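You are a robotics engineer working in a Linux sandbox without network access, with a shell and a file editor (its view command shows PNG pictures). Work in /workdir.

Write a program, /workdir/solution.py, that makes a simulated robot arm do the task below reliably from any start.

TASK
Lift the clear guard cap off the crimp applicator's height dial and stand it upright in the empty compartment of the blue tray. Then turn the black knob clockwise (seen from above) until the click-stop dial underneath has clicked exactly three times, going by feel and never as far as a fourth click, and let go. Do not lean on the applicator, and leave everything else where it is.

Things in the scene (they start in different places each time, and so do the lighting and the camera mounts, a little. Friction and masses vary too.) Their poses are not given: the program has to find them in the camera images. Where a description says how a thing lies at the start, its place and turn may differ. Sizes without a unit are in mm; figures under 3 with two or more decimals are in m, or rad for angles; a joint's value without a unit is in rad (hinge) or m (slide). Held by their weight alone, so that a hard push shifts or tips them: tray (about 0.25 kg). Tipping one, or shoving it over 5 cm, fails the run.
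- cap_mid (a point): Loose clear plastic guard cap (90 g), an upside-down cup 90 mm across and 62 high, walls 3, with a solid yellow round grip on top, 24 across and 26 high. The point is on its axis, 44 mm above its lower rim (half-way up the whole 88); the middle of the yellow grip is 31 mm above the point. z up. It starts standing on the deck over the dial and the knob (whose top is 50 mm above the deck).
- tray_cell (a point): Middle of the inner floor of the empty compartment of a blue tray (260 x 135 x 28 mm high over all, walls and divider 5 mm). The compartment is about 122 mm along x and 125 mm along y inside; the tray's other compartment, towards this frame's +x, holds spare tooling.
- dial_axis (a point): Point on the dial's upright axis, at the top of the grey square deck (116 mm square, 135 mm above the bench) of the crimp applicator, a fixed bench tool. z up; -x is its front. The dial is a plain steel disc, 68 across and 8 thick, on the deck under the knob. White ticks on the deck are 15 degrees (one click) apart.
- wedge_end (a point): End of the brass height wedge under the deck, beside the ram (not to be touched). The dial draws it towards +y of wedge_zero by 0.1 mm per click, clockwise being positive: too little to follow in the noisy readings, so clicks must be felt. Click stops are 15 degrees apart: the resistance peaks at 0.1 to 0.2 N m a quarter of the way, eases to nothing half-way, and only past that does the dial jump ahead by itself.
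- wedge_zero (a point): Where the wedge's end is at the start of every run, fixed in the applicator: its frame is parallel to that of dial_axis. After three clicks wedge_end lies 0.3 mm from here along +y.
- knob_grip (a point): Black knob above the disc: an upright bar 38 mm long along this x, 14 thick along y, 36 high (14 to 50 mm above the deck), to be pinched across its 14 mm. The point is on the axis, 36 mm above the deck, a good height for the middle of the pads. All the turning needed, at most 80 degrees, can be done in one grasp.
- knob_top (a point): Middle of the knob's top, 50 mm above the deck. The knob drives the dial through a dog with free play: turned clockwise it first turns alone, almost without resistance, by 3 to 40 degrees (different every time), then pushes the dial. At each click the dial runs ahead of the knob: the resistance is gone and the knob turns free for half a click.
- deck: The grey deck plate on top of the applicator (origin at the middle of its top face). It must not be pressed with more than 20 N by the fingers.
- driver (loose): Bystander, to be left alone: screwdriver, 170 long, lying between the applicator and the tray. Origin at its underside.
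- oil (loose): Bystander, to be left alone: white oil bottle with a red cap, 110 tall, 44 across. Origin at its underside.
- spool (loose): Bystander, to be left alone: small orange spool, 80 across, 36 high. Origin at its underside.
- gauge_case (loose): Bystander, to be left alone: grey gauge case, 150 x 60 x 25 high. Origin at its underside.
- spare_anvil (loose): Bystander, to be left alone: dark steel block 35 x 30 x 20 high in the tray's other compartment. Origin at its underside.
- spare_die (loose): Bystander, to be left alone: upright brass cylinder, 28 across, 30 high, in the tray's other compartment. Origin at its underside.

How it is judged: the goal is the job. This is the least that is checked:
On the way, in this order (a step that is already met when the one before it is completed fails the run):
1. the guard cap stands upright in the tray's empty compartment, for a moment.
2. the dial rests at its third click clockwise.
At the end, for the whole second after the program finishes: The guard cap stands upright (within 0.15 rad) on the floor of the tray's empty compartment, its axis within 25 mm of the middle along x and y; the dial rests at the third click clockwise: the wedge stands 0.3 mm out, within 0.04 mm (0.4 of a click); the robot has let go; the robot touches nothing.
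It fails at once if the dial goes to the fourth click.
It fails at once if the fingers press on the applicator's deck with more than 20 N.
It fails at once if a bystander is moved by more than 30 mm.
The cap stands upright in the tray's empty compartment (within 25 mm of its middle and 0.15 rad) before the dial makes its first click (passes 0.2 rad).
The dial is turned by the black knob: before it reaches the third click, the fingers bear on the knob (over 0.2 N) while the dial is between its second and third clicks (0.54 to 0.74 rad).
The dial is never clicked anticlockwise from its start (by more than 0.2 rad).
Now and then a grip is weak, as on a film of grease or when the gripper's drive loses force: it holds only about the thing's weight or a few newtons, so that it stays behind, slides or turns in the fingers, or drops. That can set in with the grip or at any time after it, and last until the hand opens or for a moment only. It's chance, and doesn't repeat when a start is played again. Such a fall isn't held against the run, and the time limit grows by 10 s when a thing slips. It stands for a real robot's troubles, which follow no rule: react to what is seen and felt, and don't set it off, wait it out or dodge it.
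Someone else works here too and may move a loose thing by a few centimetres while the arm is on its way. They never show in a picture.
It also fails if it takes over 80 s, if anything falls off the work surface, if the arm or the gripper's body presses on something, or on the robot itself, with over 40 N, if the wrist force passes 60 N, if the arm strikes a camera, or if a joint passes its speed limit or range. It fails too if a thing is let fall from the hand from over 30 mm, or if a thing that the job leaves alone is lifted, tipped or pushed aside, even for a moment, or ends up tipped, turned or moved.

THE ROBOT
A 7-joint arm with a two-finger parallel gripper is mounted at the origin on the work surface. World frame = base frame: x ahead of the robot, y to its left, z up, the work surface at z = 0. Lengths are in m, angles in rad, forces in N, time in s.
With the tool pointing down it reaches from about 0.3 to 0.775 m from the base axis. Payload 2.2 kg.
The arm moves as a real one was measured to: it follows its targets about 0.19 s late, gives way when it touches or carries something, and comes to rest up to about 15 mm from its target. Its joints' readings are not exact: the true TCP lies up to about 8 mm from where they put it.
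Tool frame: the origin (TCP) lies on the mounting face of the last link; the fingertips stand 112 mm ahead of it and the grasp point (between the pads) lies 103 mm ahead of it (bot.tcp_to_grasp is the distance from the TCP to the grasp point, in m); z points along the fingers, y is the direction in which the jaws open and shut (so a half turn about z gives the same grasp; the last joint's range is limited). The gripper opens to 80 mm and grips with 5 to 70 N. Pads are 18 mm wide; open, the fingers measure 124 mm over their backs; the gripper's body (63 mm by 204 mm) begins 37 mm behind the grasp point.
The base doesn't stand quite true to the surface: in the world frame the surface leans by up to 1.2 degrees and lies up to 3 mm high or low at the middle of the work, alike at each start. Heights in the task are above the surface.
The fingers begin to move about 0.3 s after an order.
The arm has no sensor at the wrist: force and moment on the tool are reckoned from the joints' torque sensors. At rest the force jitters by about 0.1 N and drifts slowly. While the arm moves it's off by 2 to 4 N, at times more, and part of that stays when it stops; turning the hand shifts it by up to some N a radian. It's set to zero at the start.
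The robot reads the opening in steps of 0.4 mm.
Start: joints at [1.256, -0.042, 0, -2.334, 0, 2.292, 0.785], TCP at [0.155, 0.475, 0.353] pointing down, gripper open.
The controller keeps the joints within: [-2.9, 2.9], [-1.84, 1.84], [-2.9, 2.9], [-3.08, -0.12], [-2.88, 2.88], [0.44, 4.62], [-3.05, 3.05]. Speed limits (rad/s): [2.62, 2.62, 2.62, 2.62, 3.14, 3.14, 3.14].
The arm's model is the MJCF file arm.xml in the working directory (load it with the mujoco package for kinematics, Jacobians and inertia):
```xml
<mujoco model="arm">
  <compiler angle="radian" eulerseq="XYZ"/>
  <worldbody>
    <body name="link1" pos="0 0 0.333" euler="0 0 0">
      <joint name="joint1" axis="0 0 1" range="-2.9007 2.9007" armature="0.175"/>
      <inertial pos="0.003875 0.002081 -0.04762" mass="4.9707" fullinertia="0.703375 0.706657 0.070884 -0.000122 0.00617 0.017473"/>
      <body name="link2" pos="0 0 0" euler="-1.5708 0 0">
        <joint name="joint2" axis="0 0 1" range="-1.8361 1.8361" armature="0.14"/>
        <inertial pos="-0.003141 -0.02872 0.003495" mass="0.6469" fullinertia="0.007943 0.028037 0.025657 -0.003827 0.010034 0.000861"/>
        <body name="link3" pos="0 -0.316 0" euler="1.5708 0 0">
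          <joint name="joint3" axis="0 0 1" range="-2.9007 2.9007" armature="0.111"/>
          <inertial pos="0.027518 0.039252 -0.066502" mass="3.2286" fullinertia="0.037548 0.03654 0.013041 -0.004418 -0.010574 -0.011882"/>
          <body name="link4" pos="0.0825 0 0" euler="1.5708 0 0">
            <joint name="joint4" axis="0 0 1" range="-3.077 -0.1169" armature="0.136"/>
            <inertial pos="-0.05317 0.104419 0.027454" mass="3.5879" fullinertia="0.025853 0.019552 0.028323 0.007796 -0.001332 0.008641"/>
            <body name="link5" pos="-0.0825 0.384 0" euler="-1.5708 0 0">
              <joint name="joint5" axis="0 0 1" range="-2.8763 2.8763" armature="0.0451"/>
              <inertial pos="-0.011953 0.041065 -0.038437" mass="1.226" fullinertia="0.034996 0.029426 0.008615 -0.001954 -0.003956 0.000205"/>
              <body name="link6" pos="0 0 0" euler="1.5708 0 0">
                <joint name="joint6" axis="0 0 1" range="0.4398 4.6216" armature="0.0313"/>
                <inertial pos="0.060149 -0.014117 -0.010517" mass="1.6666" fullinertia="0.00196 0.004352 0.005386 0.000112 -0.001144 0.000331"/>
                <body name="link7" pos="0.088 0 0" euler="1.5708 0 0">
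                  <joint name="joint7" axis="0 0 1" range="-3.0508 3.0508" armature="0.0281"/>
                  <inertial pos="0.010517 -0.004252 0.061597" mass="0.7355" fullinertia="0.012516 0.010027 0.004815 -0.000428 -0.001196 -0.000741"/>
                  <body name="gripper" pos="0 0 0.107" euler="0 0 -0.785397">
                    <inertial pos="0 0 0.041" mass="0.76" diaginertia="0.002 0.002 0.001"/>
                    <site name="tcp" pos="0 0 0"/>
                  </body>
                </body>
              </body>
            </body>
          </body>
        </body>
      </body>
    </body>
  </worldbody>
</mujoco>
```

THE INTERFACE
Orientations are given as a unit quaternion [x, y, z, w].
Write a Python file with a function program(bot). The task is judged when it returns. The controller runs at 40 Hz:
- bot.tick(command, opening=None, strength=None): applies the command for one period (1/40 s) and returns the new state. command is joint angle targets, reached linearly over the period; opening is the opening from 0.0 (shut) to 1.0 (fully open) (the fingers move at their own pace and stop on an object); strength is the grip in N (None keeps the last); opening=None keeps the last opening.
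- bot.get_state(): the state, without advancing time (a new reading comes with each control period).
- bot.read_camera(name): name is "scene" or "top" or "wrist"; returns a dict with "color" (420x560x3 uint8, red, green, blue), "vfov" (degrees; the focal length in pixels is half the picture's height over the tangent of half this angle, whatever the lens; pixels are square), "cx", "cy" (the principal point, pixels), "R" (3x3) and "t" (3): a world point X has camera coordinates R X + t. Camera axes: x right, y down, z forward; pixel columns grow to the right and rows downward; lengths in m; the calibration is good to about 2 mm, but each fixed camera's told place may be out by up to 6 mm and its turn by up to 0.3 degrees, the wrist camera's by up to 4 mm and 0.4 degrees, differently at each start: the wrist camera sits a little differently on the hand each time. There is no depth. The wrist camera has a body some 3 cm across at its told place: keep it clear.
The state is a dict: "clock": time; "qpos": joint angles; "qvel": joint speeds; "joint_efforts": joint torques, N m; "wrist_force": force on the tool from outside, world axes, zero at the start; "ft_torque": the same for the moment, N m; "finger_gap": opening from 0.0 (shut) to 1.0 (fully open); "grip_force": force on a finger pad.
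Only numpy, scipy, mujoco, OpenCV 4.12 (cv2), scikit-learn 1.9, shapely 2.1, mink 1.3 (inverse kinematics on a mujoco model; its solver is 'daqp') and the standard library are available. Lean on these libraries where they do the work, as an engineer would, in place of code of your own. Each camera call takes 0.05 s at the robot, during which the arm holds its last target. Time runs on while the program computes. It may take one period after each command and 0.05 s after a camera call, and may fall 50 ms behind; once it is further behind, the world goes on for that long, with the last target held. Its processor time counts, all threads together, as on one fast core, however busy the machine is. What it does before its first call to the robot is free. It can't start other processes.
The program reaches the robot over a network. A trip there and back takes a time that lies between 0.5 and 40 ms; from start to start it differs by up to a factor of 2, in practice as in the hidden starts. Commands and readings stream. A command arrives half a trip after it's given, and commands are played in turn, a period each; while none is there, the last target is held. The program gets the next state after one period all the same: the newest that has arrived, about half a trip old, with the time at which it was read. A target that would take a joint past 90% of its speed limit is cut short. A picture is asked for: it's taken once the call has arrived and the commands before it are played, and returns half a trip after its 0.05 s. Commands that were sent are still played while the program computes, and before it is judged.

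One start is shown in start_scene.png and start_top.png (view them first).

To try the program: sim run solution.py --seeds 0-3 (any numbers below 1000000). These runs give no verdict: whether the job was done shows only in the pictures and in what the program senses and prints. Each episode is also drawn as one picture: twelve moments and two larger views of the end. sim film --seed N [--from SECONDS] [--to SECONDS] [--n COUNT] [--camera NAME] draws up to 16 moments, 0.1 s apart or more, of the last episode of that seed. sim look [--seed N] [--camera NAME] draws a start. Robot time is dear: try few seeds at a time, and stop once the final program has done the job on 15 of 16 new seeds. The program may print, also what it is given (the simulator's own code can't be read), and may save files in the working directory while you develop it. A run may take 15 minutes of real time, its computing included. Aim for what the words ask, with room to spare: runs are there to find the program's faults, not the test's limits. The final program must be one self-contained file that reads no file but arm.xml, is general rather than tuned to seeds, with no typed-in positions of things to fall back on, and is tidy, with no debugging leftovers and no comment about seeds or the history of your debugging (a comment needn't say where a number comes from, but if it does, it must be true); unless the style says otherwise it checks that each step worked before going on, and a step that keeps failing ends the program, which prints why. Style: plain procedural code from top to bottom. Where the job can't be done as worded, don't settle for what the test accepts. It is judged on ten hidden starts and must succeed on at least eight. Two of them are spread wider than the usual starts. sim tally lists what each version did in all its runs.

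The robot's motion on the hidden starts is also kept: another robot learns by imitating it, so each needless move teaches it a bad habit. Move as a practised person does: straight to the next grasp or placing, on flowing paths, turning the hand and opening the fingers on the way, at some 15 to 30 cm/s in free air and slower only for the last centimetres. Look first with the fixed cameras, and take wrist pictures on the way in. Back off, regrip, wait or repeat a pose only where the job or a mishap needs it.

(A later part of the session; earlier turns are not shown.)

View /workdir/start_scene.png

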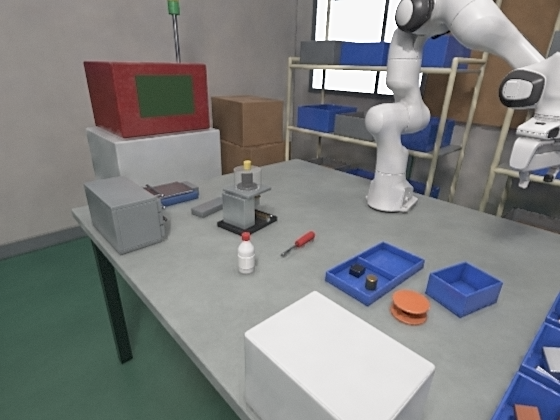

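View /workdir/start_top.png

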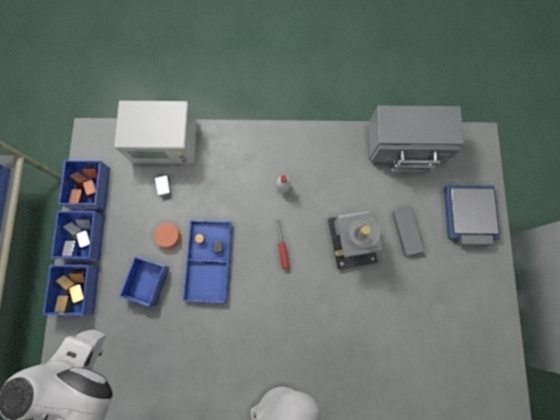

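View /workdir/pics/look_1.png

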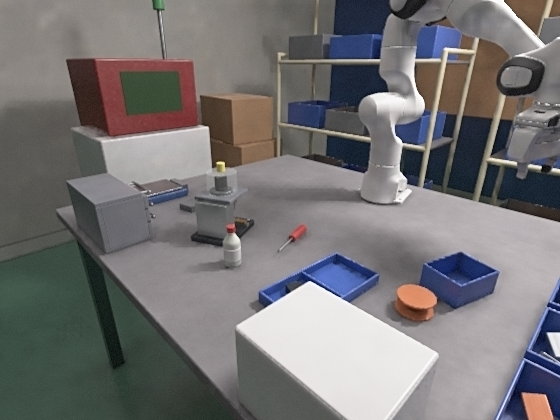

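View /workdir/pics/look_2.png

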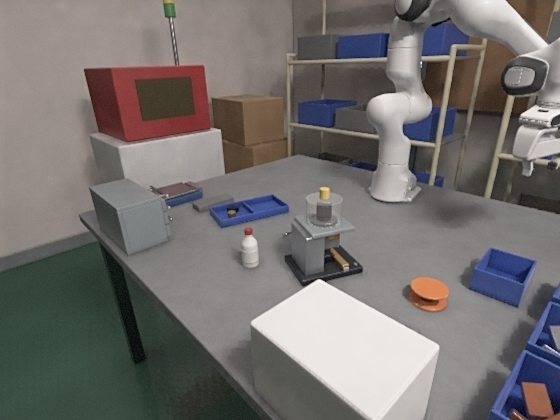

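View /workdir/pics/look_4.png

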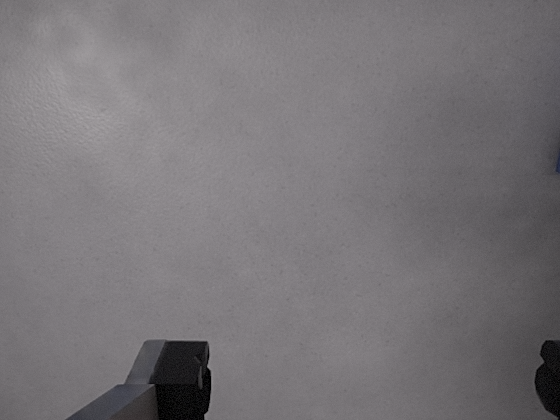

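```bash
cd /workdir; mkdir -p data; cat > probe.py <<'E'
import pickle, os, numpy as np
def program(bot):
    d={'state':bot.get_state()}
    for n in ('scene','top','wrist'): d[n]=bot.read_camera(n)
    n=len([f for f in os.listdir('/workdir/data') if f.startswith('p')])
    import time
    pickle.dump(d,open('/workdir/data/p%d.pkl'%time.time_ns(),'wb'))
    np.set_printoptions(precision=4,suppress=True)
    print(d['state'], bot.tcp_to_grasp, os.getcwd(), [a for a in dir(bot) if a[0]!='_'])
    for n in ('scene','top','wrist'):
        c=d[n]; print(n,c['vfov'],c['cx'],c['cy'],-c['R'].T@c['t'],c['R'].ravel(), list(c))
E
time sim run probe.py --seeds 0-11; ls data
```

```text
seed 0: ran (1.51 s)
  peaks (forces smoothed over 0.04 s; joint_speed as a share of its limit): {'wrist_N': 0.03, 'joint_speed': 0.0}
  printed:
    {'clock': 0.0, 'qpos': array([ 1.2559, -0.0428, -0.0003, -2.3336, -0.    ,  2.2926,  0.7854]), 'qvel': array([-0.001 , -0.0006, -0.0008,  0.0003,  0.0004,  0.001 ,  0.0002]), 'joint_efforts': array([  0.2793, -26.9193,   0.2622,  20.3634,   0.4564,   2.1935,
            -0.0585]), 'wrist_force': array([0., 0., 0.]), 'ft_torque': array([-0.0025, -0.0016, -0.0038]), 'grip_force': 0.0, 'finger_gap': 1.0000372670807454} 0.1034 /workdir ['IKError', 'get_state', 'read_camera', 'tcp_to_grasp', 'tick']
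    scene 63.97289989360075 279.22956397607703 212.87657882775645 [1.1374 0.6258 0.5311] [-0.7368  0.676   0.0088  0.2944  0.3326 -0.8959 -0.6086 -0.6575 -0.4441] ['color', 'vfov', 'cx', 'cy', 'R', 't']
    top 56.898014406269596 278.2499671255715 211.76267858204884 [ 0.3217 -0.0113  1.2399] [-0.0245 -0.9996 -0.0174 -0.9723  0.0278 -0.2321  0.2325  0.0112 -0.9725] ['color', 'vfov', 'cx', 'cy', 'R', 't']
    wrist 50.024740958282365 281.90913101956994 205.81892544470972 [0.1526 0.5506 0.3336] [ 0.9507 -0.3101 -0.     -0.2929 -0.8982  0.3277 -0.1016 -0.3115 -0.9448] ['color', 'vfov', 'cx', 'cy', 'R', 't']
seed 1: ran (1.51 s)
  peaks (forces smoothed over 0.04 s; joint_speed as a share of its limit): {'wrist_N': 0.03, 'joint_speed': 0.0}
  printed:
    {'clock': 0.0, 'qpos': array([ 1.2559, -0.0428, -0.0003, -2.3336,  0.    ,  2.2926,  0.7854]), 'qvel': array([-0.0009, -0.0002,  0.001 ,  0.0011,  0.0005,  0.0003,  0.0005]), 'joint_efforts': array([  0.2805, -26.9101,   0.2666,  20.3743,   0.4645,   2.197 ,
            -0.0586]), 'wrist_force': array([0., 0., 0.]), 'ft_torque': array([ 0.0037, -0.0085,  0.0025]), 'grip_force': 0.0, 'finger_gap': 1.0000372670807454} 0.1034 /workdir ['IKError', 'get_state', 'read_camera', 'tcp_to_grasp', 'tick']
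    scene 63.97289989360075 279.22956397607703 212.87657882775645 [1.1407 0.605  0.4924] [-0.7178  0.6962  0.0078  0.2899  0.309  -0.9058 -0.6331 -0.6479 -0.4236] ['color', 'vfov', 'cx', 'cy', 'R', 't']
    top 56.898014406269596 278.2499671255715 211.76267858204884 [ 0.3039 -0.001   1.2608] [-0.0388 -0.9989 -0.0251 -0.97    0.0437 -0.2393  0.2401  0.0151 -0.9706] ['color', 'vfov', 'cx', 'cy', 'R', 't']
    wrist 50.024740958282365 281.90913101956994 205.81892544470972 [0.1526 0.5506 0.3336] [ 0.9507 -0.3101 -0.     -0.2929 -0.8982  0.3277 -0.1016 -0.3115 -0.9448] ['color', 'vfov', 'cx', 'cy', 'R', 't']
seed 2: ran (1.53 s)
  peaks (forces smoothed over 0.04 s; joint_speed as a share of its limit): {'wrist_N': 0.03, 'joint_speed': 0.0}
  printed:
    {'clock': 0.0, 'qpos': array([ 1.2559, -0.0428, -0.0003, -2.3336, -0.    ,  2.2926,  0.7854]), 'qvel': array([ 0.0005,  0.0001,  0.0005, -0.0004,  0.0004, -0.0002,  0.0002]), 'joint_efforts': array([  0.2791, -26.9185,   0.2529,  20.3633,   0.4589,   2.1941,
            -0.0684]), 'wrist_force': array([0., 0., 0.]), 'ft_torque': array([ 0.0009,  0.0049, -0.0027]), 'grip_force': 0.0, 'finger_gap': 1.0000372670807454} 0.1034 /workdir ['IKError', 'get_state', 'read_camera', 'tcp_to_grasp', 'tick']
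    scene 63.97289989360075 279.22956397607703 212.87657882775645 [1.1569 0.6322 0.5172] [-0.7347  0.678  -0.0234  0.3074  0.3019 -0.9024 -0.6048 -0.6702 -0.4302] ['color', 'vfov', 'cx', 'cy', 'R', 't']
    top 56.898014406269596 278.2499671255715 211.76267858204884 [0.3153 0.0159 1.2665] [-0.0987 -0.995  -0.0135 -0.9668  0.0991 -0.2355  0.2356 -0.0102 -0.9718] ['color', 'vfov', 'cx', 'cy', 'R', 't']
    wrist 50.024740958282365 281.90913101956994 205.81892544470972 [0.1526 0.5506 0.3336] [ 0.9507 -0.3101 -0.     -0.2929 -0.8982  0.3277 -0.1016 -0.3115 -0.9448] ['color', 'vfov', 'cx', 'cy', 'R', 't']
seed 3: ran (1.51 s)
  peaks (forces smoothed over 0.04 s; joint_speed as a share of its limit): {'wrist_N': 0.03, 'joint_speed': 0.0}
  printed:
    {'clock': 0.0, 'qpos': array([ 1.2559, -0.0428, -0.0003, -2.3336,  0.    ,  2.2926,  0.7854]), 'qvel': array([ 0.    ,  0.0003, -0.0002, -0.0001, -0.0001, -0.001 ,  0.    ]), 'joint_efforts': array([  0.2884, -26.9146,   0.2577,  20.355 ,   0.4586,   2.1994,
            -0.0567]), 'wrist_force': array([0., 0., 0.]), 'ft_torque': array([-0.0025, -0.0034, -0.0053]), 'grip_force': 0.0, 'finger_gap': 1.0000372670807454} 0.1034 /workdir ['IKError', 'get_state', 'read_camera', 'tcp_to_grasp', 'tick']
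    scene 63.97289989360075 279.22956397607703 212.87657882775645 [1.1561 0.6167 0.5182] [-0.7303  0.6831 -0.0073  0.3022  0.3134 -0.9003 -0.6127 -0.6597 -0.4353] ['color', 'vfov', 'cx', 'cy', 'R', 't']
    top 56.898014406269596 278.2499671255715 211.76267858204884 [ 0.3283 -0.0009  1.2674] [ 0.0232 -0.9995 -0.0203 -0.9783 -0.0185 -0.2065  0.206   0.0246 -0.9782] ['color', 'vfov', 'cx', 'cy', 'R', 't']
    wrist 50.024740958282365 281.90913101956994 205.81892544470972 [0.1526 0.5506 0.3336] [ 0.9507 -0.3101 -0.     -0.2929 -0.8982  0.3277 -0.1016 -0.3115 -0.9448] ['color', 'vfov', 'cx', 'cy', 'R', 't']
seed 4: ran (1.51 s)
  peaks (forces smoothed over 0.04 s; joint_speed as a share of its limit): {'wrist_N': 0.03, 'joint_speed': 0.0}
  printed:
    {'clock': 0.0, 'qpos': array([ 1.2559, -0.0428, -0.0003, -2.3336,  0.    ,  2.2926,  0.7854]), 'qvel': array([-0.0003, -0.0006, -0.0005,  0.0005,  0.0003, -0.0006,  0.    ]), 'joint_efforts': array([  0.2824, -26.9259,   0.2543,  20.365 ,   0.4545,   2.2062,
            -0.0706]), 'wrist_force': array([0., 0., 0.]), 'ft_torque': array([ 0.0098, -0.007 ,  0.0105]), 'grip_force': 0.0, 'finger_gap': 1.0000372670807454} 0.1034 /workdir ['IKError', 'get_state', 'read_camera', 'tcp_to_grasp', 'tick']
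    scene 63.97289989360075 279.22956397607703 212.87657882775645 [1.1537 0.6418 0.5182] [-0.7173  0.6967 -0.0068  0.295   0.2948 -0.9089 -0.6312 -0.654  -0.417 ] ['color', 'vfov', 'cx', 'cy', 'R', 't']
    top 56.898014406269596 278.2499671255715 211.76267858204884 [ 0.305  -0.0142  1.264 ] [ 0.0837 -0.9964 -0.0096 -0.967  -0.0789 -0.2422  0.2406  0.0296 -0.9702] ['color', 'vfov', 'cx', 'cy', 'R', 't']
    wrist 50.024740958282365 281.90913101956994 205.81892544470972 [0.1526 0.5506 0.3336] [ 0.9507 -0.3101 -0.     -0.2929 -0.8982  0.3277 -0.1016 -0.3115 -0.9448] ['color', 'vfov', 'cx', 'cy', 'R', 't']
seed 5: ran (1.5 s)
  peaks (forces smoothed over 0.04 s; joint_speed as a share of its limit): {'wrist_N': 0.03, 'joint_speed': 0.0}
  printed:
    {'clock': 0.0, 'qpos': array([ 1.2559, -0.0428, -0.0003, -2.3336,  0.    ,  2.2926,  0.7854]), 'qvel': array([-0.0005, -0.001 ,  0.0003,  0.0003,  0.0003, -0.0016, -0.0005]), 'joint_efforts': array([  0.2862, -26.9281,   0.2627,  20.3507,   0.4528,   2.1918,
            -0.0547]), 'wrist_force': array([0., 0., 0.]), 'ft_torque': array([-0.0008,  0.0022,  0.0036]), 'grip_force': 0.0, 'finger_gap': 1.0000372670807454} 0.1034 /workdir ['IKError', 'get_state', 'read_camera', 'tcp_to_grasp', 'tick']
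    scene 63.97289989360075 279.22956397607703 212.87657882775645 [1.1439 0.6138 0.5168] [-0.7491  0.6621  0.0219  0.2653  0.3301 -0.9059 -0.6071 -0.6728 -0.4229] ['color', 'vfov', 'cx', 'cy', 'R', 't']
    top 56.898014406269596 278.2499671255715 211.76267858204884 [0.314  0.011  1.2522] [-0.1025 -0.9945 -0.0191 -0.9681  0.1042 -0.228   0.2288 -0.0049 -0.9735] ['color', 'vfov', 'cx', 'cy', 'R', 't']
    wrist 50.024740958282365 281.90913101956994 205.81892544470972 [0.1526 0.5506 0.3336] [ 0.9507 -0.3101 -0.     -0.2929 -0.8982  0.3277 -0.1016 -0.3115 -0.9448] ['color', 'vfov', 'cx', 'cy', 'R', 't']
seed 6: ran (1.51 s)
  peaks (forces smoothed over 0.04 s; joint_speed as a share of its limit): {'wrist_N': 0.03, 'joint_speed': 0.0}
  printed:
    {'clock': 0.0, 'qpos': array([ 1.2559, -0.0428, -0.0003, -2.3336, -0.    ,  2.2926,  0.7854]), 'qvel': array([ 0.    , -0.0007, -0.0003,  0.0006,  0.0001, -0.0007,  0.0001]), 'joint_efforts': array([  0.2901, -26.9106,   0.2625,  20.3651,   0.4488,   2.1988,
            -0.065 ]), 'wrist_force': array([0., 0., 0.]), 'ft_torque': array([0.0043, 0.0016, 0.002 ]), 'grip_force': 0.0, 'finger_gap': 1.0000372670807454} 0.1034 /workdir ['IKError', 'get_state', 'read_camera', 'tcp_to_grasp', 'tick']
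    scene 63.97289989360075 279.22956397607703 212.87657882775645 [1.1392 0.6201 0.5235] [-0.7282  0.6853  0.0014  0.3001  0.3208 -0.8983 -0.6161 -0.6538 -0.4393] ['color', 'vfov', 'cx', 'cy', 'R', 't']
    top 56.898014406269596 278.2499671255715 211.76267858204884 [ 0.3412 -0.0151  1.2546] [ 0.0245 -0.9997 -0.0081 -0.9759 -0.0222 -0.2172  0.2169  0.0133 -0.9761] ['color', 'vfov', 'cx', 'cy', 'R', 't']
    wrist 50.024740958282365 281.90913101956994 205.81892544470972 [0.1526 0.5506 0.3336] [ 0.9507 -0.3101 -0.     -0.2929 -0.8982  0.3277 -0.1016 -0.3115 -0.9448] ['color', 'vfov', 'cx', 'cy', 'R', 't']
seed 7: ran (1.52 s)
  peaks (forces smoothed over 0.04 s; joint_speed as a share of its limit): {'wrist_N': 0.03, 'joint_speed': 0.0}
  printed:
    {'clock': 0.0, 'qpos': array([ 1.2559, -0.0428, -0.0003, -2.3336,  0.    ,  2.2926,  0.7854]), 'qvel': array([-0.    , -0.0001,  0.0007, -0.0002,  0.0003, -0.0001, -0.0003]), 'joint_efforts': array([  0.2981, -26.9249,   0.2473,  20.3735,   0.4538,   2.1837,
            -0.0578]), 'wrist_force': array([0., 0., 0.]), 'ft_torque': array([-0.0053,  0.0035,  0.0095]), 'grip_force': 0.0, 'finger_gap': 1.0000372670807454} 0.1034 /workdir ['IKError', 'get_state', 'read_camera', 'tcp_to_grasp', 'tick']
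    scene 63.97289989360075 279.22956397607703 212.87657882775645 [1.1322 0.6092 0.4917] [-0.7342  0.6785 -0.0227  0.2959  0.2897 -0.9102 -0.6111 -0.675  -0.4135] ['color', 'vfov', 'cx', 'cy', 'R', 't']
    top 56.898014406269596 278.2499671255715 211.76267858204884 [ 0.301  -0.0102  1.2447] [ 0.1043 -0.9945 -0.0059 -0.9639 -0.0996 -0.2468  0.2448  0.0314 -0.9691] ['color', 'vfov', 'cx', 'cy', 'R', 't']
    wrist 50.024740958282365 281.90913101956994 205.81892544470972 [0.1526 0.5506 0.3336] [ 0.9507 -0.3101 -0.     -0.2929 -0.8982  0.3277 -0.1016 -0.3115 -0.9448] ['color', 'vfov', 'cx', 'cy', 'R', 't']
seed 8: ran (1.52 s)
  peaks (forces smoothed over 0.04 s; joint_speed as a share of its limit): {'wrist_N': 0.03, 'joint_speed': 0.0}
  printed:
    {'clock': 0.0, 'qpos': array([ 1.2559, -0.0428, -0.0003, -2.3336,  0.    ,  2.2926,  0.7854]), 'qvel': array([-0.    , -0.0002, -0.    ,  0.0005,  0.0002, -0.0011, -0.0008]), 'joint_efforts': array([  0.2978, -26.9269,   0.2559,  20.3539,   0.4607,   2.195 ,
            -0.0664]), 'wrist_force': array([0., 0., 0.]), 'ft_torque': array([-0.0011,  0.0058, -0.0062]), 'grip_force': 0.0, 'finger_gap': 1.0000372670807454} 0.1034 /workdir ['IKError', 'get_state', 'read_camera', 'tcp_to_grasp', 'tick']
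    scene 63.97289989360075 279.22956397607703 212.87657882775645 [1.1712 0.6256 0.4921] [-0.7149  0.6991 -0.0164  0.277   0.2616 -0.9246 -0.6421 -0.6655 -0.3806] ['color', 'vfov', 'cx', 'cy', 'R', 't']
    top 56.898014406269596 278.2499671255715 211.76267858204884 [0.336  0.0075 1.2573] [-0.0981 -0.9951 -0.0109 -0.9713  0.0981 -0.2169  0.2169 -0.0107 -0.9761] ['color', 'vfov', 'cx', 'cy', 'R', 't']
    wrist 50.024740958282365 281.90913101956994 205.81892544470972 [0.1526 0.5506 0.3336] [ 0.9507 -0.3101 -0.     -0.2929 -0.8982  0.3277 -0.1016 -0.3115 -0.9448] ['color', 'vfov', 'cx', 'cy', 'R', 't']
seed 9: ran (1.53 s)
  peaks (forces smoothed over 0.04 s; joint_speed as a share of its limit): {'wrist_N': 0.03, 'joint_speed': 0.0}
  printed:
    {'clock': 0.0, 'qpos': array([ 1.2559, -0.0428, -0.0003, -2.3336, -0.    ,  2.2926,  0.7854]), 'qvel': array([-0.0003, -0.0003,  0.0001, -0.0001, -0.0001, -0.0003,  0.0002]), 'joint_efforts': array([  0.2749, -26.9266,   0.2697,  20.3656,   0.4522,   2.1881,
            -0.0716]), 'wrist_force': array([0., 0., 0.]), 'ft_torque': array([ 0.002 ,  0.0061, -0.0004]), 'grip_force': 0.0, 'finger_gap': 1.0000372670807454} 0.1034 /workdir ['IKError', 'get_state', 'read_camera', 'tcp_to_grasp', 'tick']
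    scene 63.97289989360075 279.22956397607703 212.87657882775645 [1.1453 0.6333 0.504 ] [-0.7421  0.6703  0.0033  0.2697  0.3031 -0.914  -0.6137 -0.6773 -0.4058] ['color', 'vfov', 'cx', 'cy', 'R', 't']
    top 56.898014406269596 278.2499671255715 211.76267858204884 [ 0.3143 -0.0018  1.2656] [-0.0446 -0.9988 -0.0206 -0.9696  0.0483 -0.24    0.2407  0.0092 -0.9706] ['color', 'vfov', 'cx', 'cy', 'R', 't']
    wrist 50.024740958282365 281.90913101956994 205.81892544470972 [0.1526 0.5506 0.3336] [ 0.9507 -0.3101 -0.     -0.2929 -0.8982  0.3277 -0.1016 -0.3115 -0.9448] ['color', 'vfov', 'cx', 'cy', 'R', 't']
seed 10: ran (1.5 s)
  peaks (forces smoothed over 0.04 s; joint_speed as a share of its limit): {'wrist_N': 0.03, 'joint_speed': 0.0}
  printed:
    {'clock': 0.0, 'qpos': array([ 1.2559, -0.0428, -0.0003, -2.3336,  0.    ,  2.2926,  0.7854]), 'qvel': array([ 0.0005, -0.0005,  0.0002,  0.0004, -0.0001, -0.0009, -0.0004]), 'joint_efforts': array([  0.2898, -26.9078,   0.2592,  20.3545,   0.4631,   2.1979,
            -0.0716]), 'wrist_force': array([0., 0., 0.]), 'ft_torque': array([ 0.006 , -0.0061,  0.0049]), 'grip_force': 0.0, 'finger_gap': 1.0000372670807454} 0.1034 /workdir ['IKError', 'get_state', 'read_camera', 'tcp_to_grasp', 'tick']
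    scene 63.97289989360075 279.22956397607703 212.87657882775645 [1.1408 0.631  0.5153] [-0.7462  0.6657 -0.0005  0.2955  0.3306 -0.8963 -0.5966 -0.669  -0.4434] ['color', 'vfov', 'cx', 'cy', 'R', 't']
    top 56.898014406269596 278.2499671255715 211.76267858204884 [ 0.3406 -0.0109  1.2715] [ 0.0239 -0.9997 -0.0032 -0.9808 -0.0228 -0.1938  0.1937  0.0078 -0.981 ] ['color', 'vfov', 'cx', 'cy', 'R', 't']
    wrist 50.024740958282365 281.90913101956994 205.81892544470972 [0.1526 0.5506 0.3336] [ 0.9507 -0.3101 -0.     -0.2929 -0.8982  0.3277 -0.1016 -0.3115 -0.9448] ['color', 'vfov', 'cx', 'cy', 'R', 't']
seed 11: ran (1.53 s)
  peaks (forces smoothed over 0.04 s; joint_speed as a share of its limit): {'wrist_N': 0.03, 'joint_speed': 0.0}
  printed:
    {'clock': 0.0, 'qpos': array([ 1.2559, -0.0428, -0.0003, -2.3336,  0.    ,  2.2926,  0.7854]), 'qvel': array([-0.0009, -0.001 , -0.0002,  0.0001, -0.0001, -0.0009, -0.0007]), 'joint_efforts': array([  0.297 , -26.9152,   0.2413,  20.3694,   0.4464,   2.1832,
            -0.0625]), 'wrist_force': array([0., 0., 0.]), 'ft_torque': array([ 0.0012, -0.0089, -0.0061]), 'grip_force': 0.0, 'finger_gap': 1.0000372670807454} 0.1034 /workdir ['IKError', 'get_state', 'read_camera', 'tcp_to_grasp', 'tick']
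    scene 63.97289989360075 279.22956397607703 212.87657882775645 [1.1323 0.6425 0.5163] [-0.7418  0.6706  0.0031  0.2839  0.3182 -0.9045 -0.6076 -0.6701 -0.4264] ['color', 'vfov', 'cx', 'cy', 'R', 't']
    top 56.898014406269596 278.2499671255715 211.76267858204884 [ 0.3108 -0.0093  1.2714] [ 0.0576 -0.9982 -0.0151 -0.9713 -0.0526 -0.2319  0.2307  0.028  -0.9726] ['color', 'vfov', 'cx', 'cy', 'R', 't']
    wrist 50.024740958282365 281.90913101956994 205.81892544470972 [0.1526 0.5506 0.3336] [ 0.9507 -0.3101 -0.     -0.2929 -0.8982  0.3277 -0.1016 -0.3115 -0.9448] ['color', 'vfov', 'cx', 'cy', 'R', 't']
12 run
p1799222124916961608.pkl
p1799222124966971754.pkl
p1799222124969385155.pkl
p1799222125395524170.pkl
p1799222128874014078.pkl
p1799222128957095338.pkl
p1799222128992142733.pkl
p1799222129527083135.pkl
p1799222132780399622.pkl
p1799222132798854095.pkl
p1799222132852993144.pkl
p1799222133504011780.pkl

real	0m12.182s
user	0m0.027s
sys	0m0.004s
```

```bash
cd /workdir; cat > view.py <<'E'
import pickle,glob,cv2,numpy as np
D=[pickle.load(open(f,'rb')) for f in sorted(glob.glob('data/p*.pkl'))]
ims=[cv2.resize(d['top']['color'][130:340,110:450],None,fx=1.9,fy=1.9,interpolation=cv2.INTER_CUBIC) for d in D]
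cv2.imwrite('pics/tops.png',np.vstack([np.hstack(ims[i:i+3]) for i in range(0,12,3)])[...,::-1])
ims=[cv2.resize(d['scene']['color'][130:340,150:490],None,fx=1.9,fy=1.9,interpolation=cv2.INTER_CUBIC) for d in D]
cv2.imwrite('pics/scenes.png',np.vstack([np.hstack(ims[i:i+3]) for i in range(0,12,3)])[...,::-1])
E
python view.py
```

View /workdir/pics/tops.png

View /workdir/pics/scenes.png

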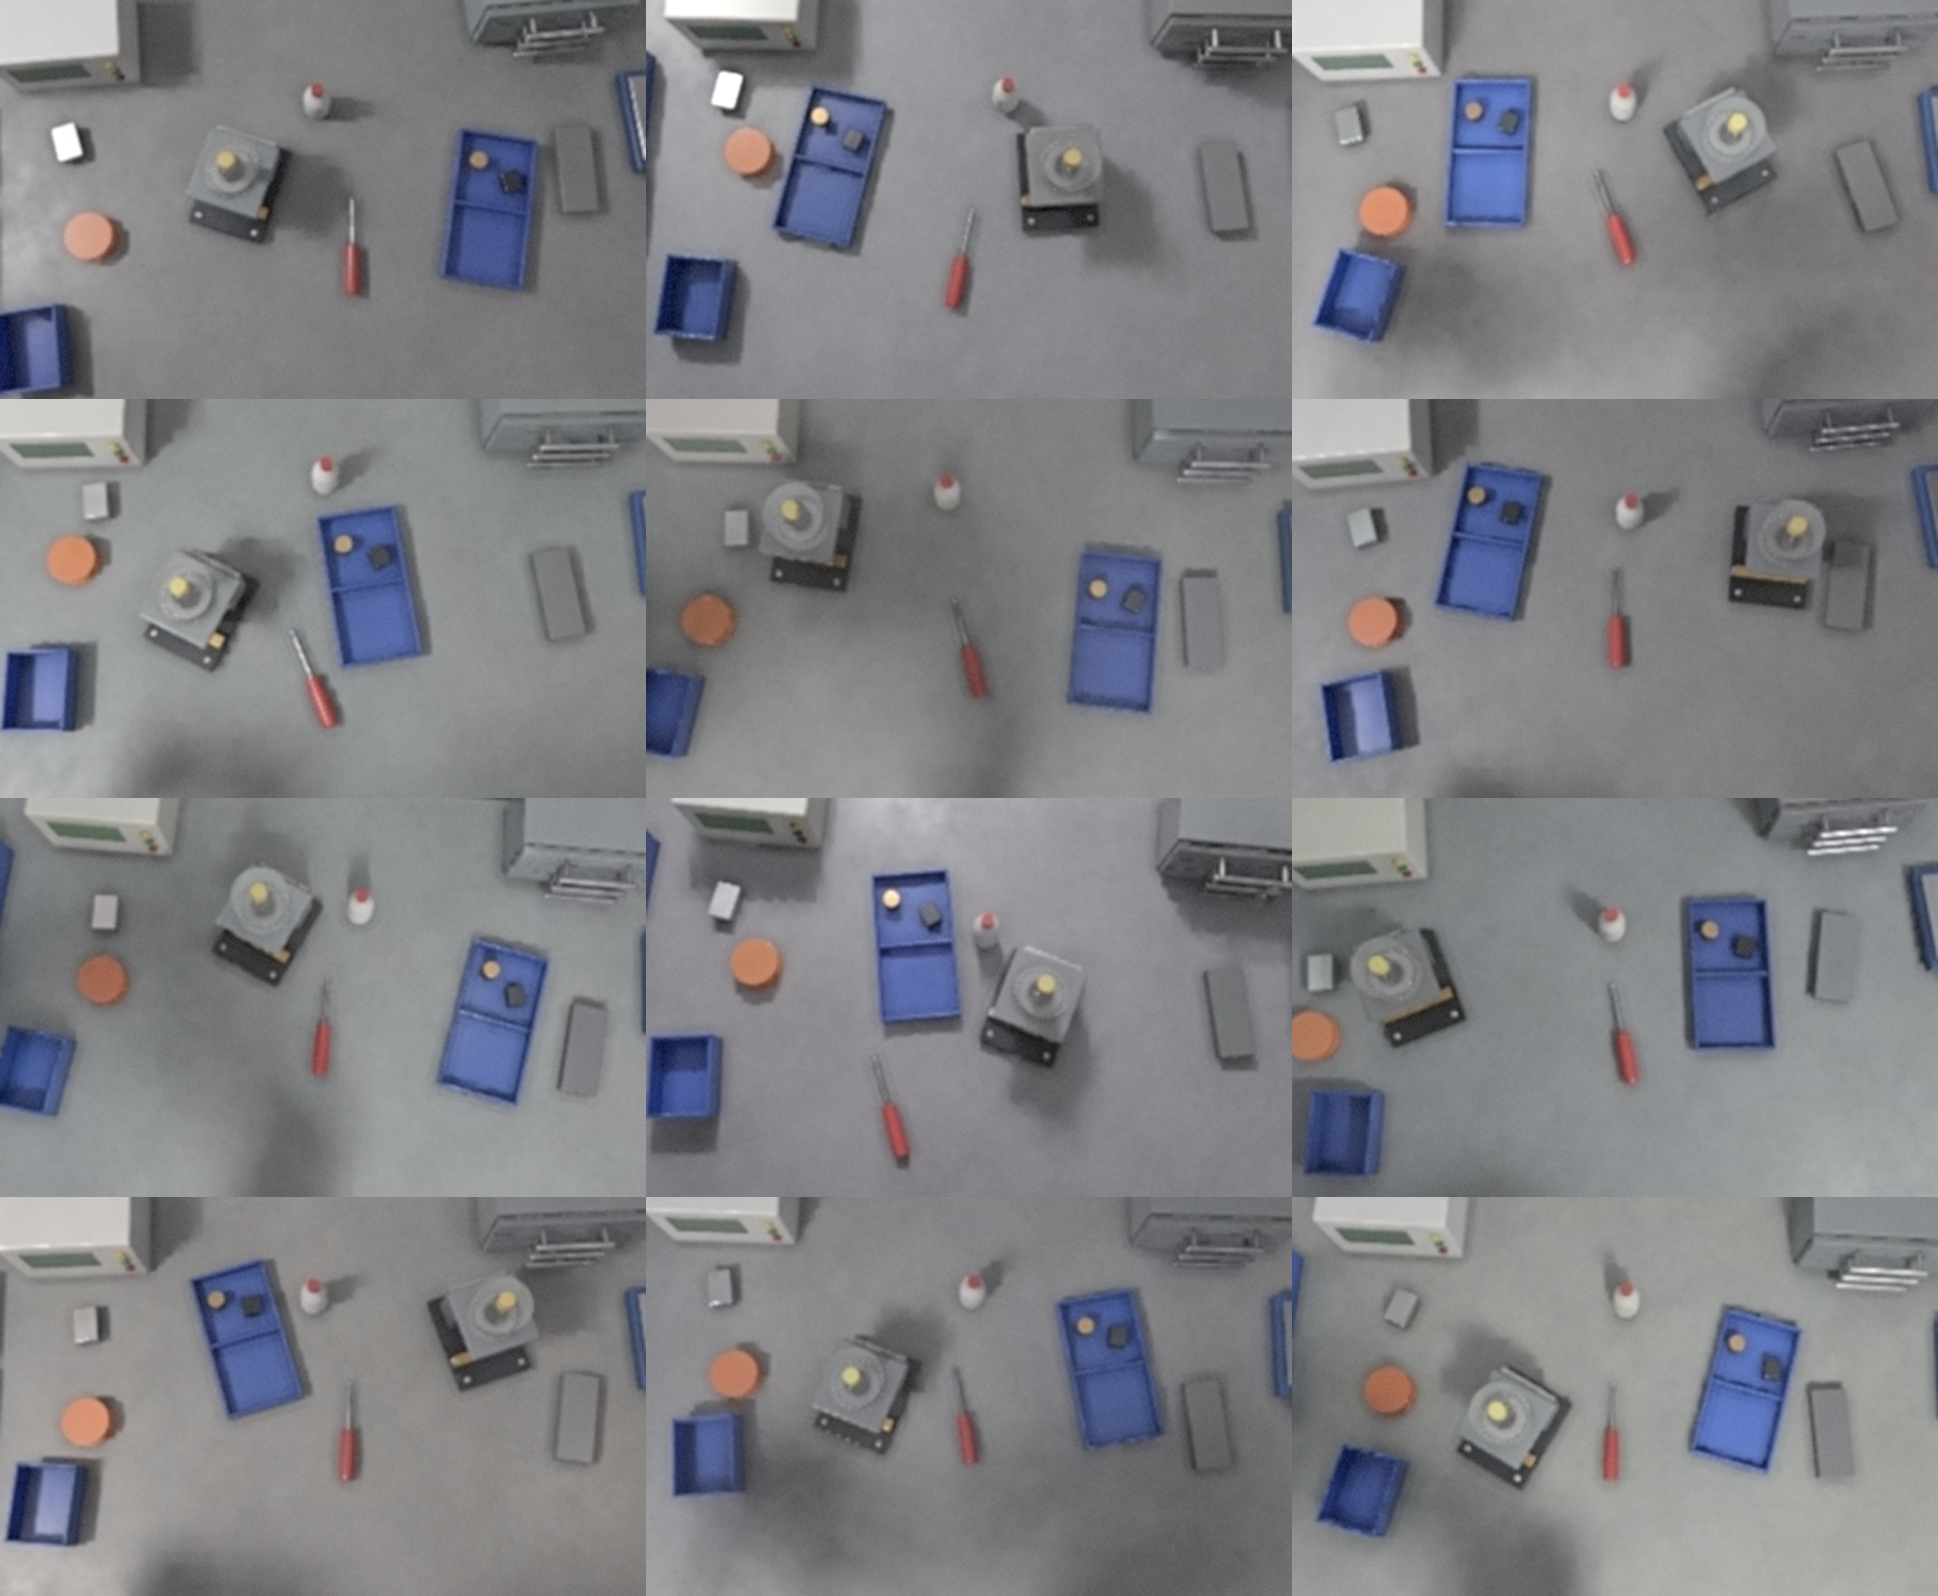

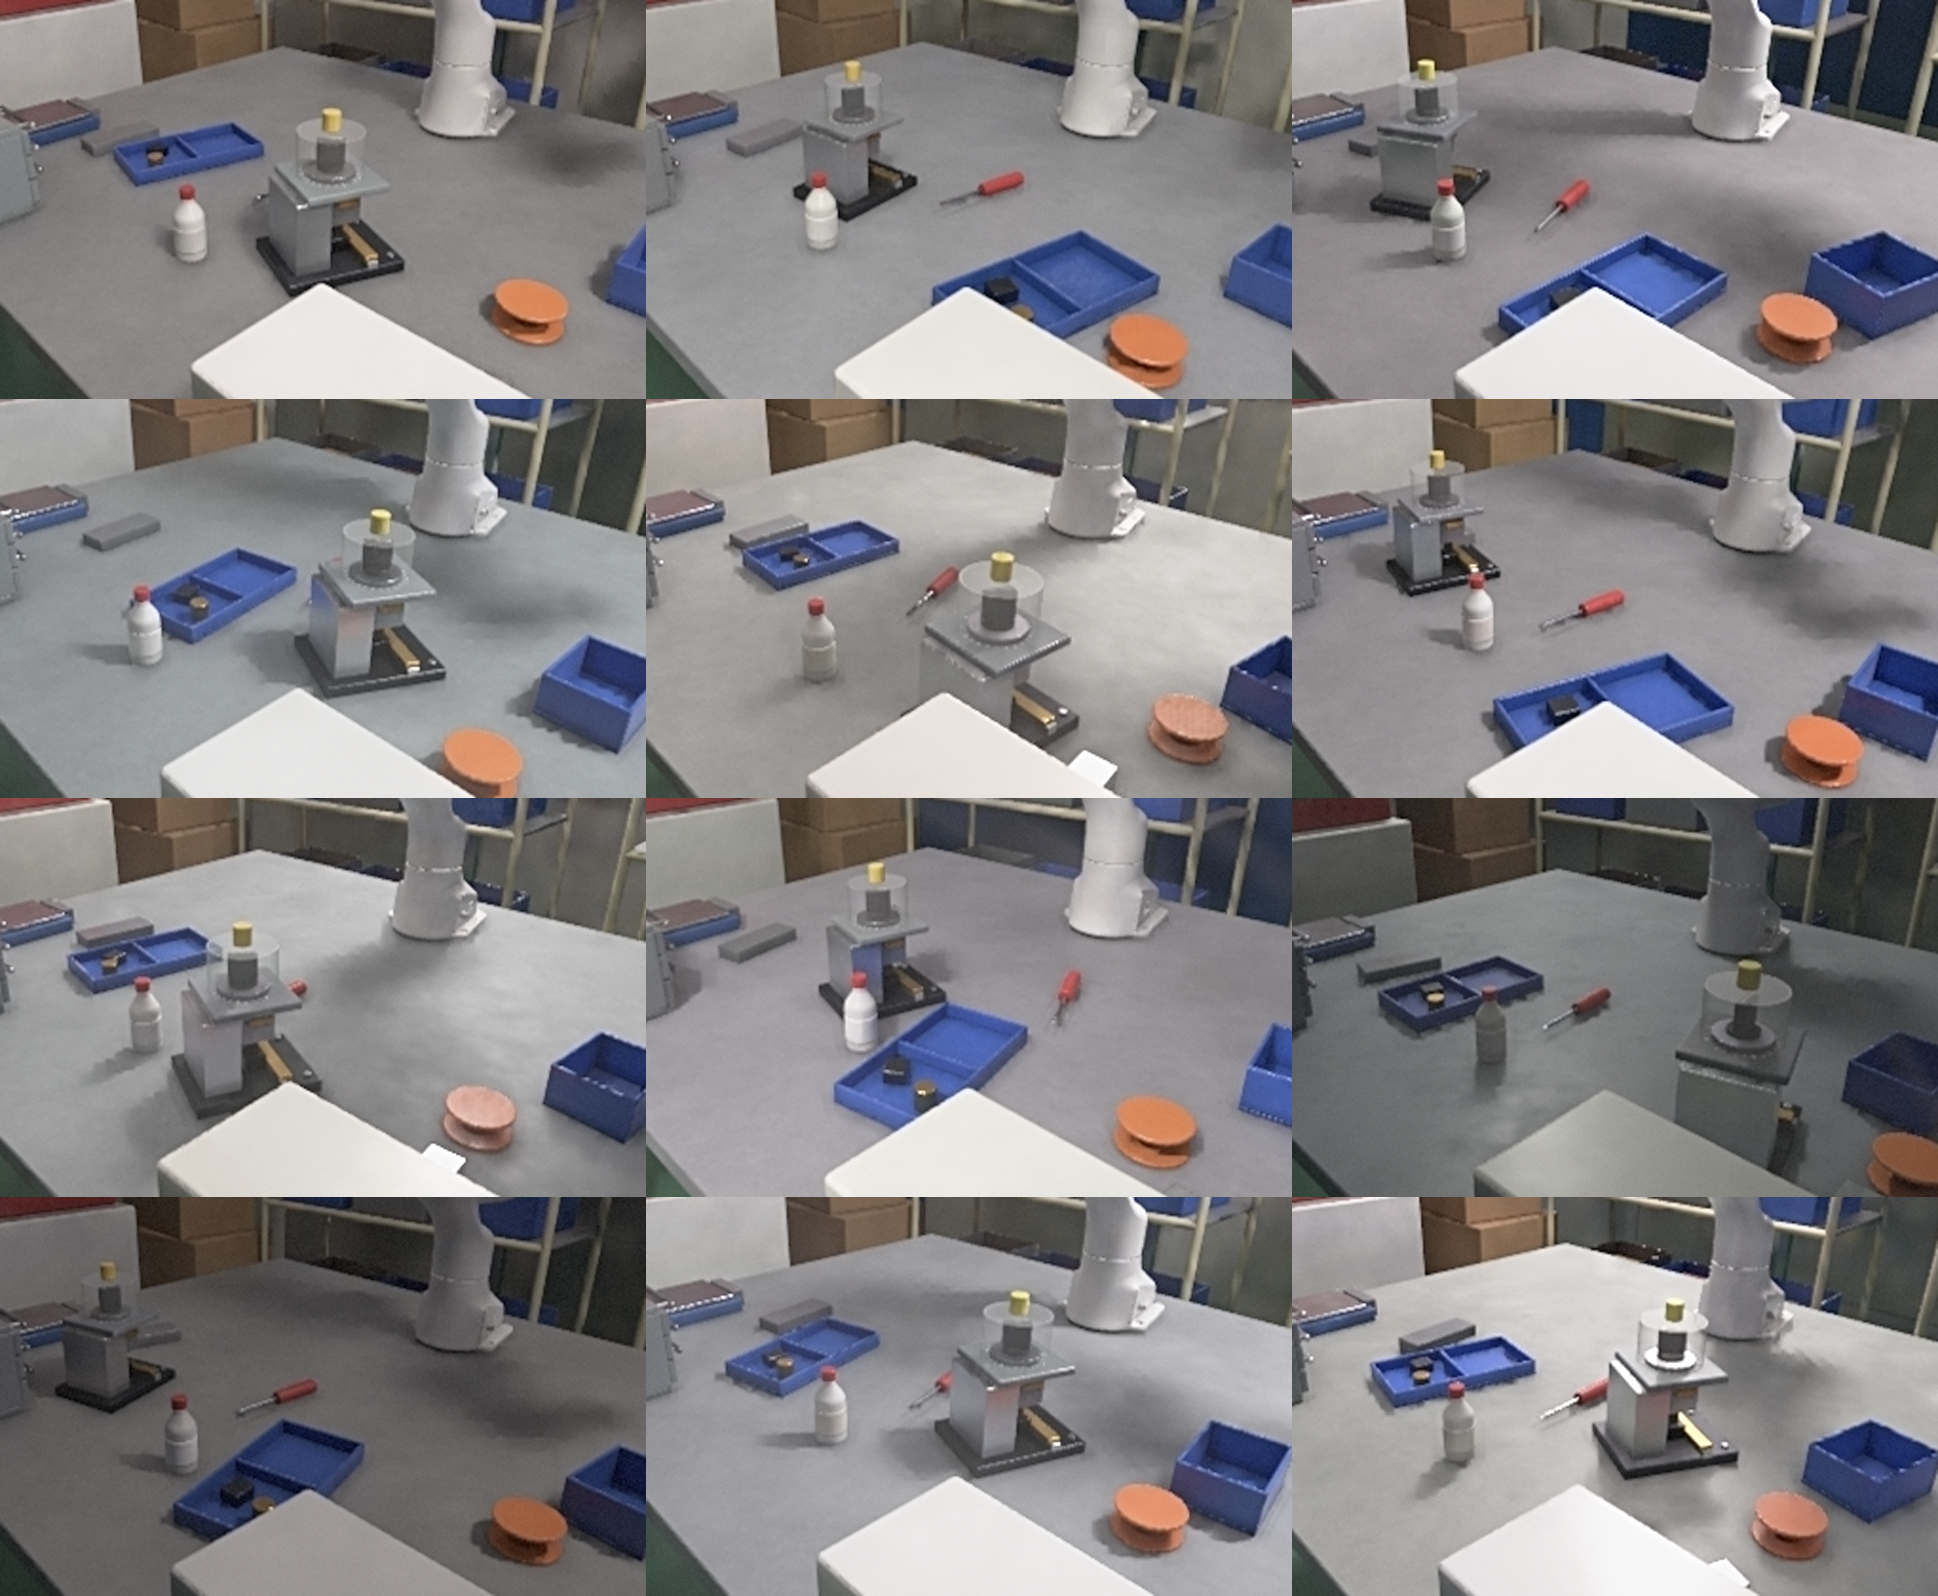

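```bash
cd /workdir; cat > view.py <<'E'
import pickle,glob,cv2,numpy as np,mujoco
np.set_printoptions(precision=4,suppress=True)
D=[pickle.load(open(f,'rb')) for f in sorted(glob.glob('data/p*.pkl'))]
m=mujoco.MjModel.from_xml_path('arm.xml');d=mujoco.MjData(m)
ims=[]
for x in D:
    d.qpos[:]=x['state']['qpos'];mujoco.mj_forward(m,d)
    p=d.site_xpos[0];R=d.site_xmat[0].reshape(3,3);c=x['wrist']
    f=210/np.tan(np.radians(c['vfov']/2))
    im=cv2.resize(c['color'],None,fx=1.7,fy=1.7,interpolation=cv2.INTER_CUBIC)
    im=(255*(im/255.)**.6).astype(np.uint8)
    for sx in(-1,1):
      for sy in (-1,1):
       for z in (.112,.094):
        X=c['R']@(p+R@[sx*.009,sy*.04,z])+c['t'];u=X[:2]/X[2]*f+[c['cx'],c['cy']]
        cv2.circle(im,tuple(((u+.5)*1.7).astype(int)),2,(255,0,0),-1)
    ims.append(im[500:])
print(R,R.T@(-c['R'].T@c['t']-p),c['R']@R)
cv2.imwrite('pics/w.png',np.vstack([np.hstack(ims[i:i+2]) for i in range(0,12,2)])[...,::-1])
E
python view.py
```

View /workdir/pics/w.png

```text
[[ 0.31    0.9507  0.0005]
 [ 0.9507 -0.31    0.0017]
 [ 0.0018 -0.     -1.    ]] [ 0.0706 -0.0256  0.0207] [[-0.0001  1.      0.    ]
 [-0.9442 -0.0001 -0.3294]
 [-0.3294 -0.      0.9442]]
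```

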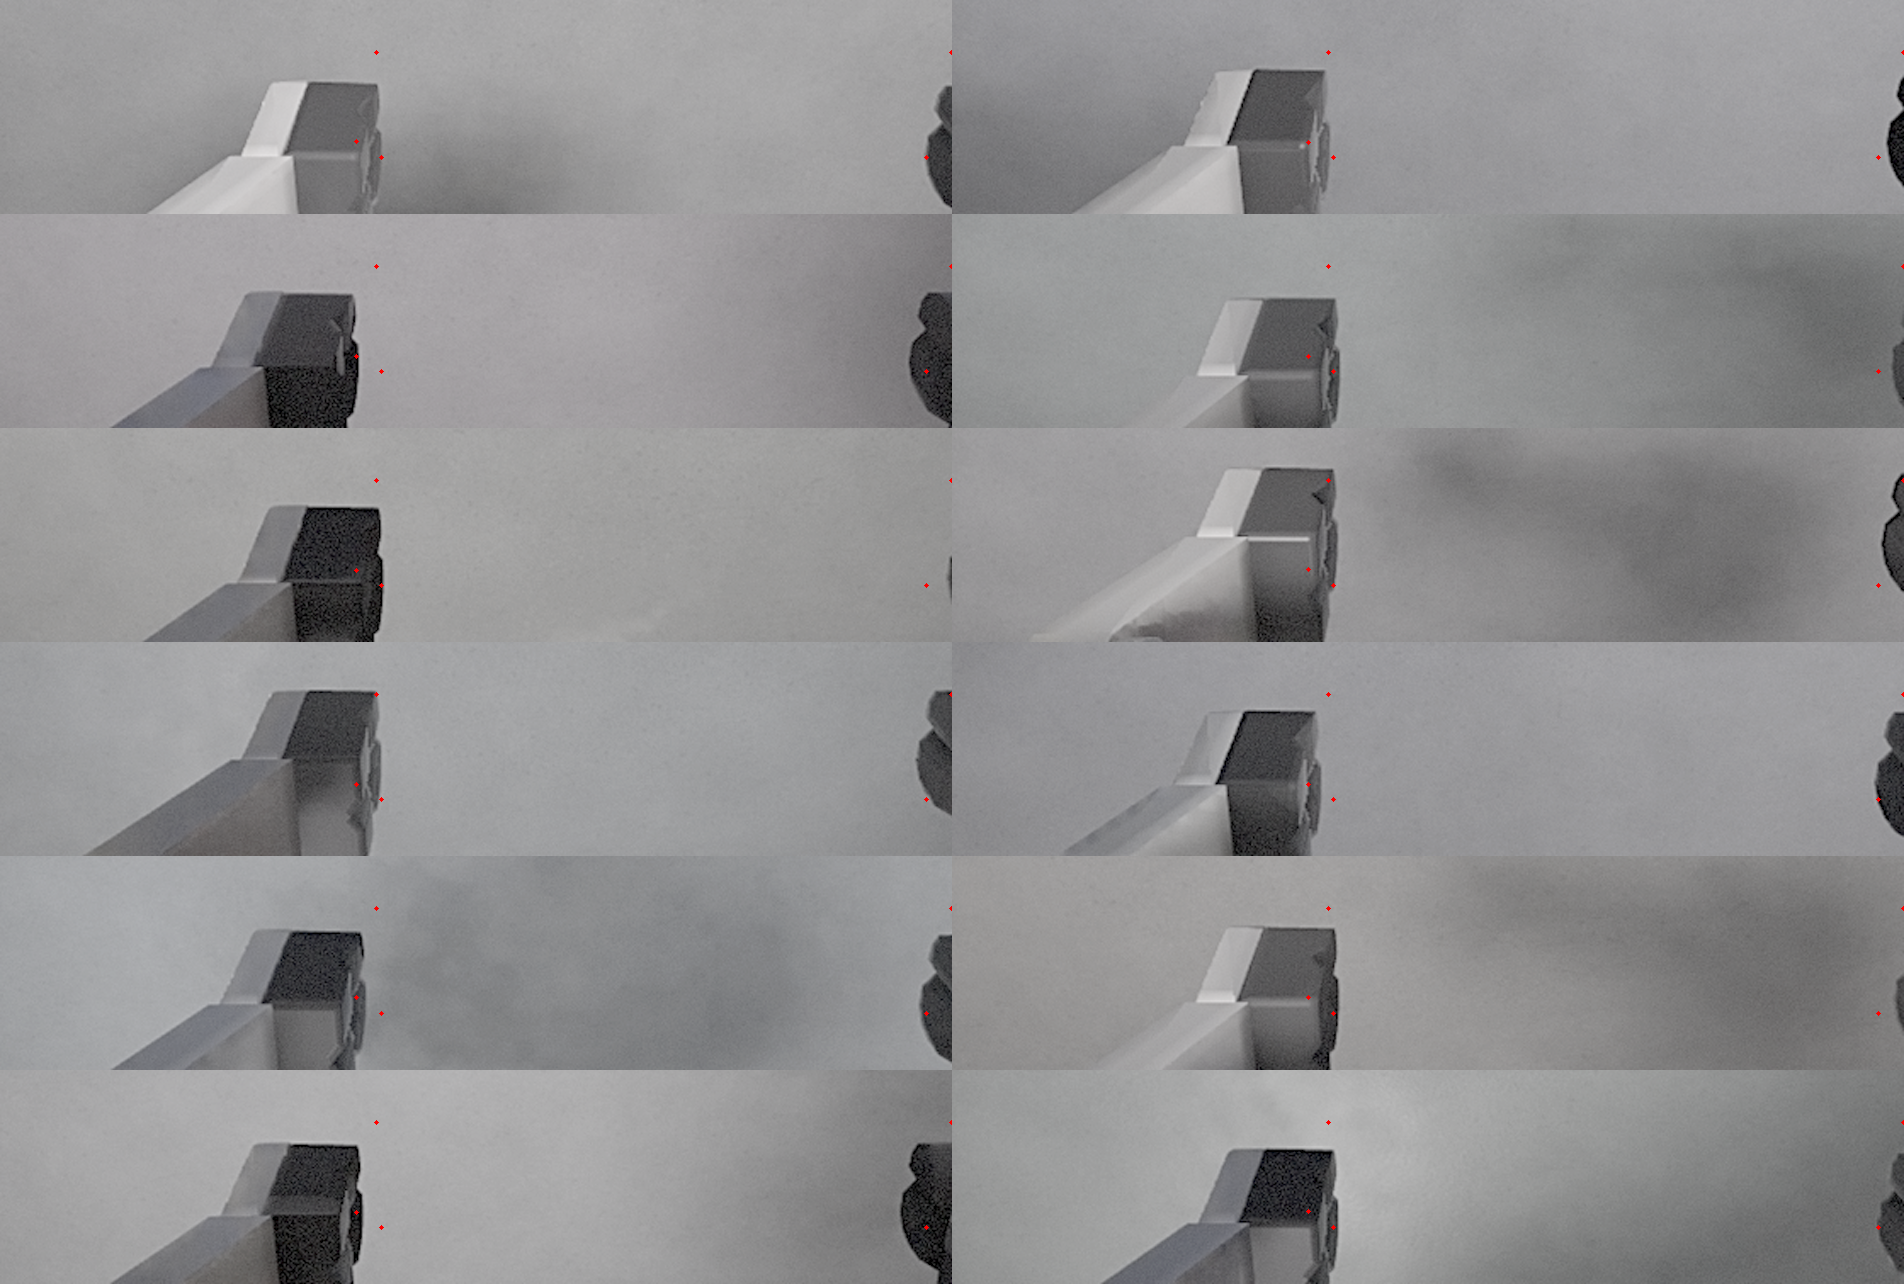

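```bash
cd /workdir; cat > v1.py <<'E'
import numpy as np, cv2, mujoco
from scipy.optimize import least_squares
def focal(c): return c['color'].shape[0]/2/np.tan(np.radians(c['vfov'])/2)
def eye(c): return -c['R'].T@c['t']
def project(c,X):
    Y=np.asarray(X)@c['R'].T+c['t']; return Y[...,:2]/Y[...,2:]*focal(c)+[c['cx'],c['cy']]
def rays(c,uv):
    n=(np.asarray(uv,float)-[c['cx'],c['cy']])/focal(c)
    return np.concatenate([n,np.ones(n.shape[:-1]+(1,))],-1)@c['R']
def on_plane(c,uv,z):
    d=rays(c,uv);e=eye(c); return e+d*((z-e[2])/d[...,2:])
def yellow(c):
    h=cv2.cvtColor(c['color'],cv2.COLOR_RGB2HSV)
    return cv2.inRange(h,(19,85,50),(38,255,255))
def blue(c):
    h=cv2.cvtColor(c['color'],cv2.COLOR_RGB2HSV)
    return cv2.inRange(h,(100,100,20),(130,255,255))
def find_cap(top,scene):
    B=[]
    for c in(top,scene):
        n,l,s,ce=cv2.connectedComponentsWithStats(yellow(c))
        B.append([(ce[i],s[i,4]) for i in range(1,n) if 20<s[i,4]<600])
    out=[]
    for a,sa in B[0]:
        for b,sb in B[1]:
            da,db=rays(top,a),rays(scene,b)
            k=np.linalg.lstsq(np.c_[da,-db],eye(scene)-eye(top),rcond=None)[0]
            pa,pb=eye(top)+k[0]*da,eye(scene)+k[1]*db
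            g=np.linalg.norm(pa-pb);p=(pa+pb)/2
            if g<.03 and abs(p[2]-.21)<.04: out.append((g,p,sa,sb))
    return sorted(out,key=lambda o:o[0])
def find_tray(top):
    out=[]
    for k in cv2.findContours(blue(top),cv2.RETR_EXTERNAL,cv2.CHAIN_APPROX_NONE)[0]:
        if len(k)<100: continue
        P=on_plane(top,k[:,0],.02)[:,:2]
        ce,(w,h),a=cv2.minAreaRect((P*1000).astype(np.float32))
        if w<h:w,h,a=h,w,a+90
        if abs(w-265)<30 and abs(h-140)<25: out.append((np.array(ce)/1000,np.radians((a+90)%180-90),w,h))
    return out
if __name__=='__main__':
    import pickle,glob
    np.set_printoptions(precision=4,suppress=True)
    for f in sorted(glob.glob('data/p*.pkl')):
        d=pickle.load(open(f,'rb'))
        print([(round(g,4),p,int(a),int(b)) for g,p,a,b in find_cap(d['top'],d['scene'])],[(c,round(a,2),round(w),round(h)) for c,a,w,h in find_tray(d['top'])])
E
python v1.py | sed 's/np.float64//g;s/array//g'
```

```text
[] [(([ 0.4978, -0.2783]), (-0.26), 257, 132)]
[] []
[] [(([0.6298, 0.2334]), (-0.05), 253, 133)]
[] [(([ 0.5608, -0.077 ]), (0.14), 256, 129)]
[] [(([ 0.4934, -0.2532]), (-0.1), 251, 126)]
[] [(([0.6542, 0.2112]), (-0.28), 260, 138)]
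[] [(([ 0.5224, -0.2815]), (-0.2), 253, 128)]
[] []
[] [(([ 0.5593, -0.2024]), (-0.09), 252, 133)]
[((0.0082), ([ 0.6396, -0.2702,  0.2061]), 26, 42)] [(([0.6597, 0.141 ]), (0.25), 256, 126)]
[] [(([ 0.5692, -0.2481]), (0.19), 256, 131)]
[] [(([ 0.5602, -0.2074]), (-0.22), 260, 135)]
```

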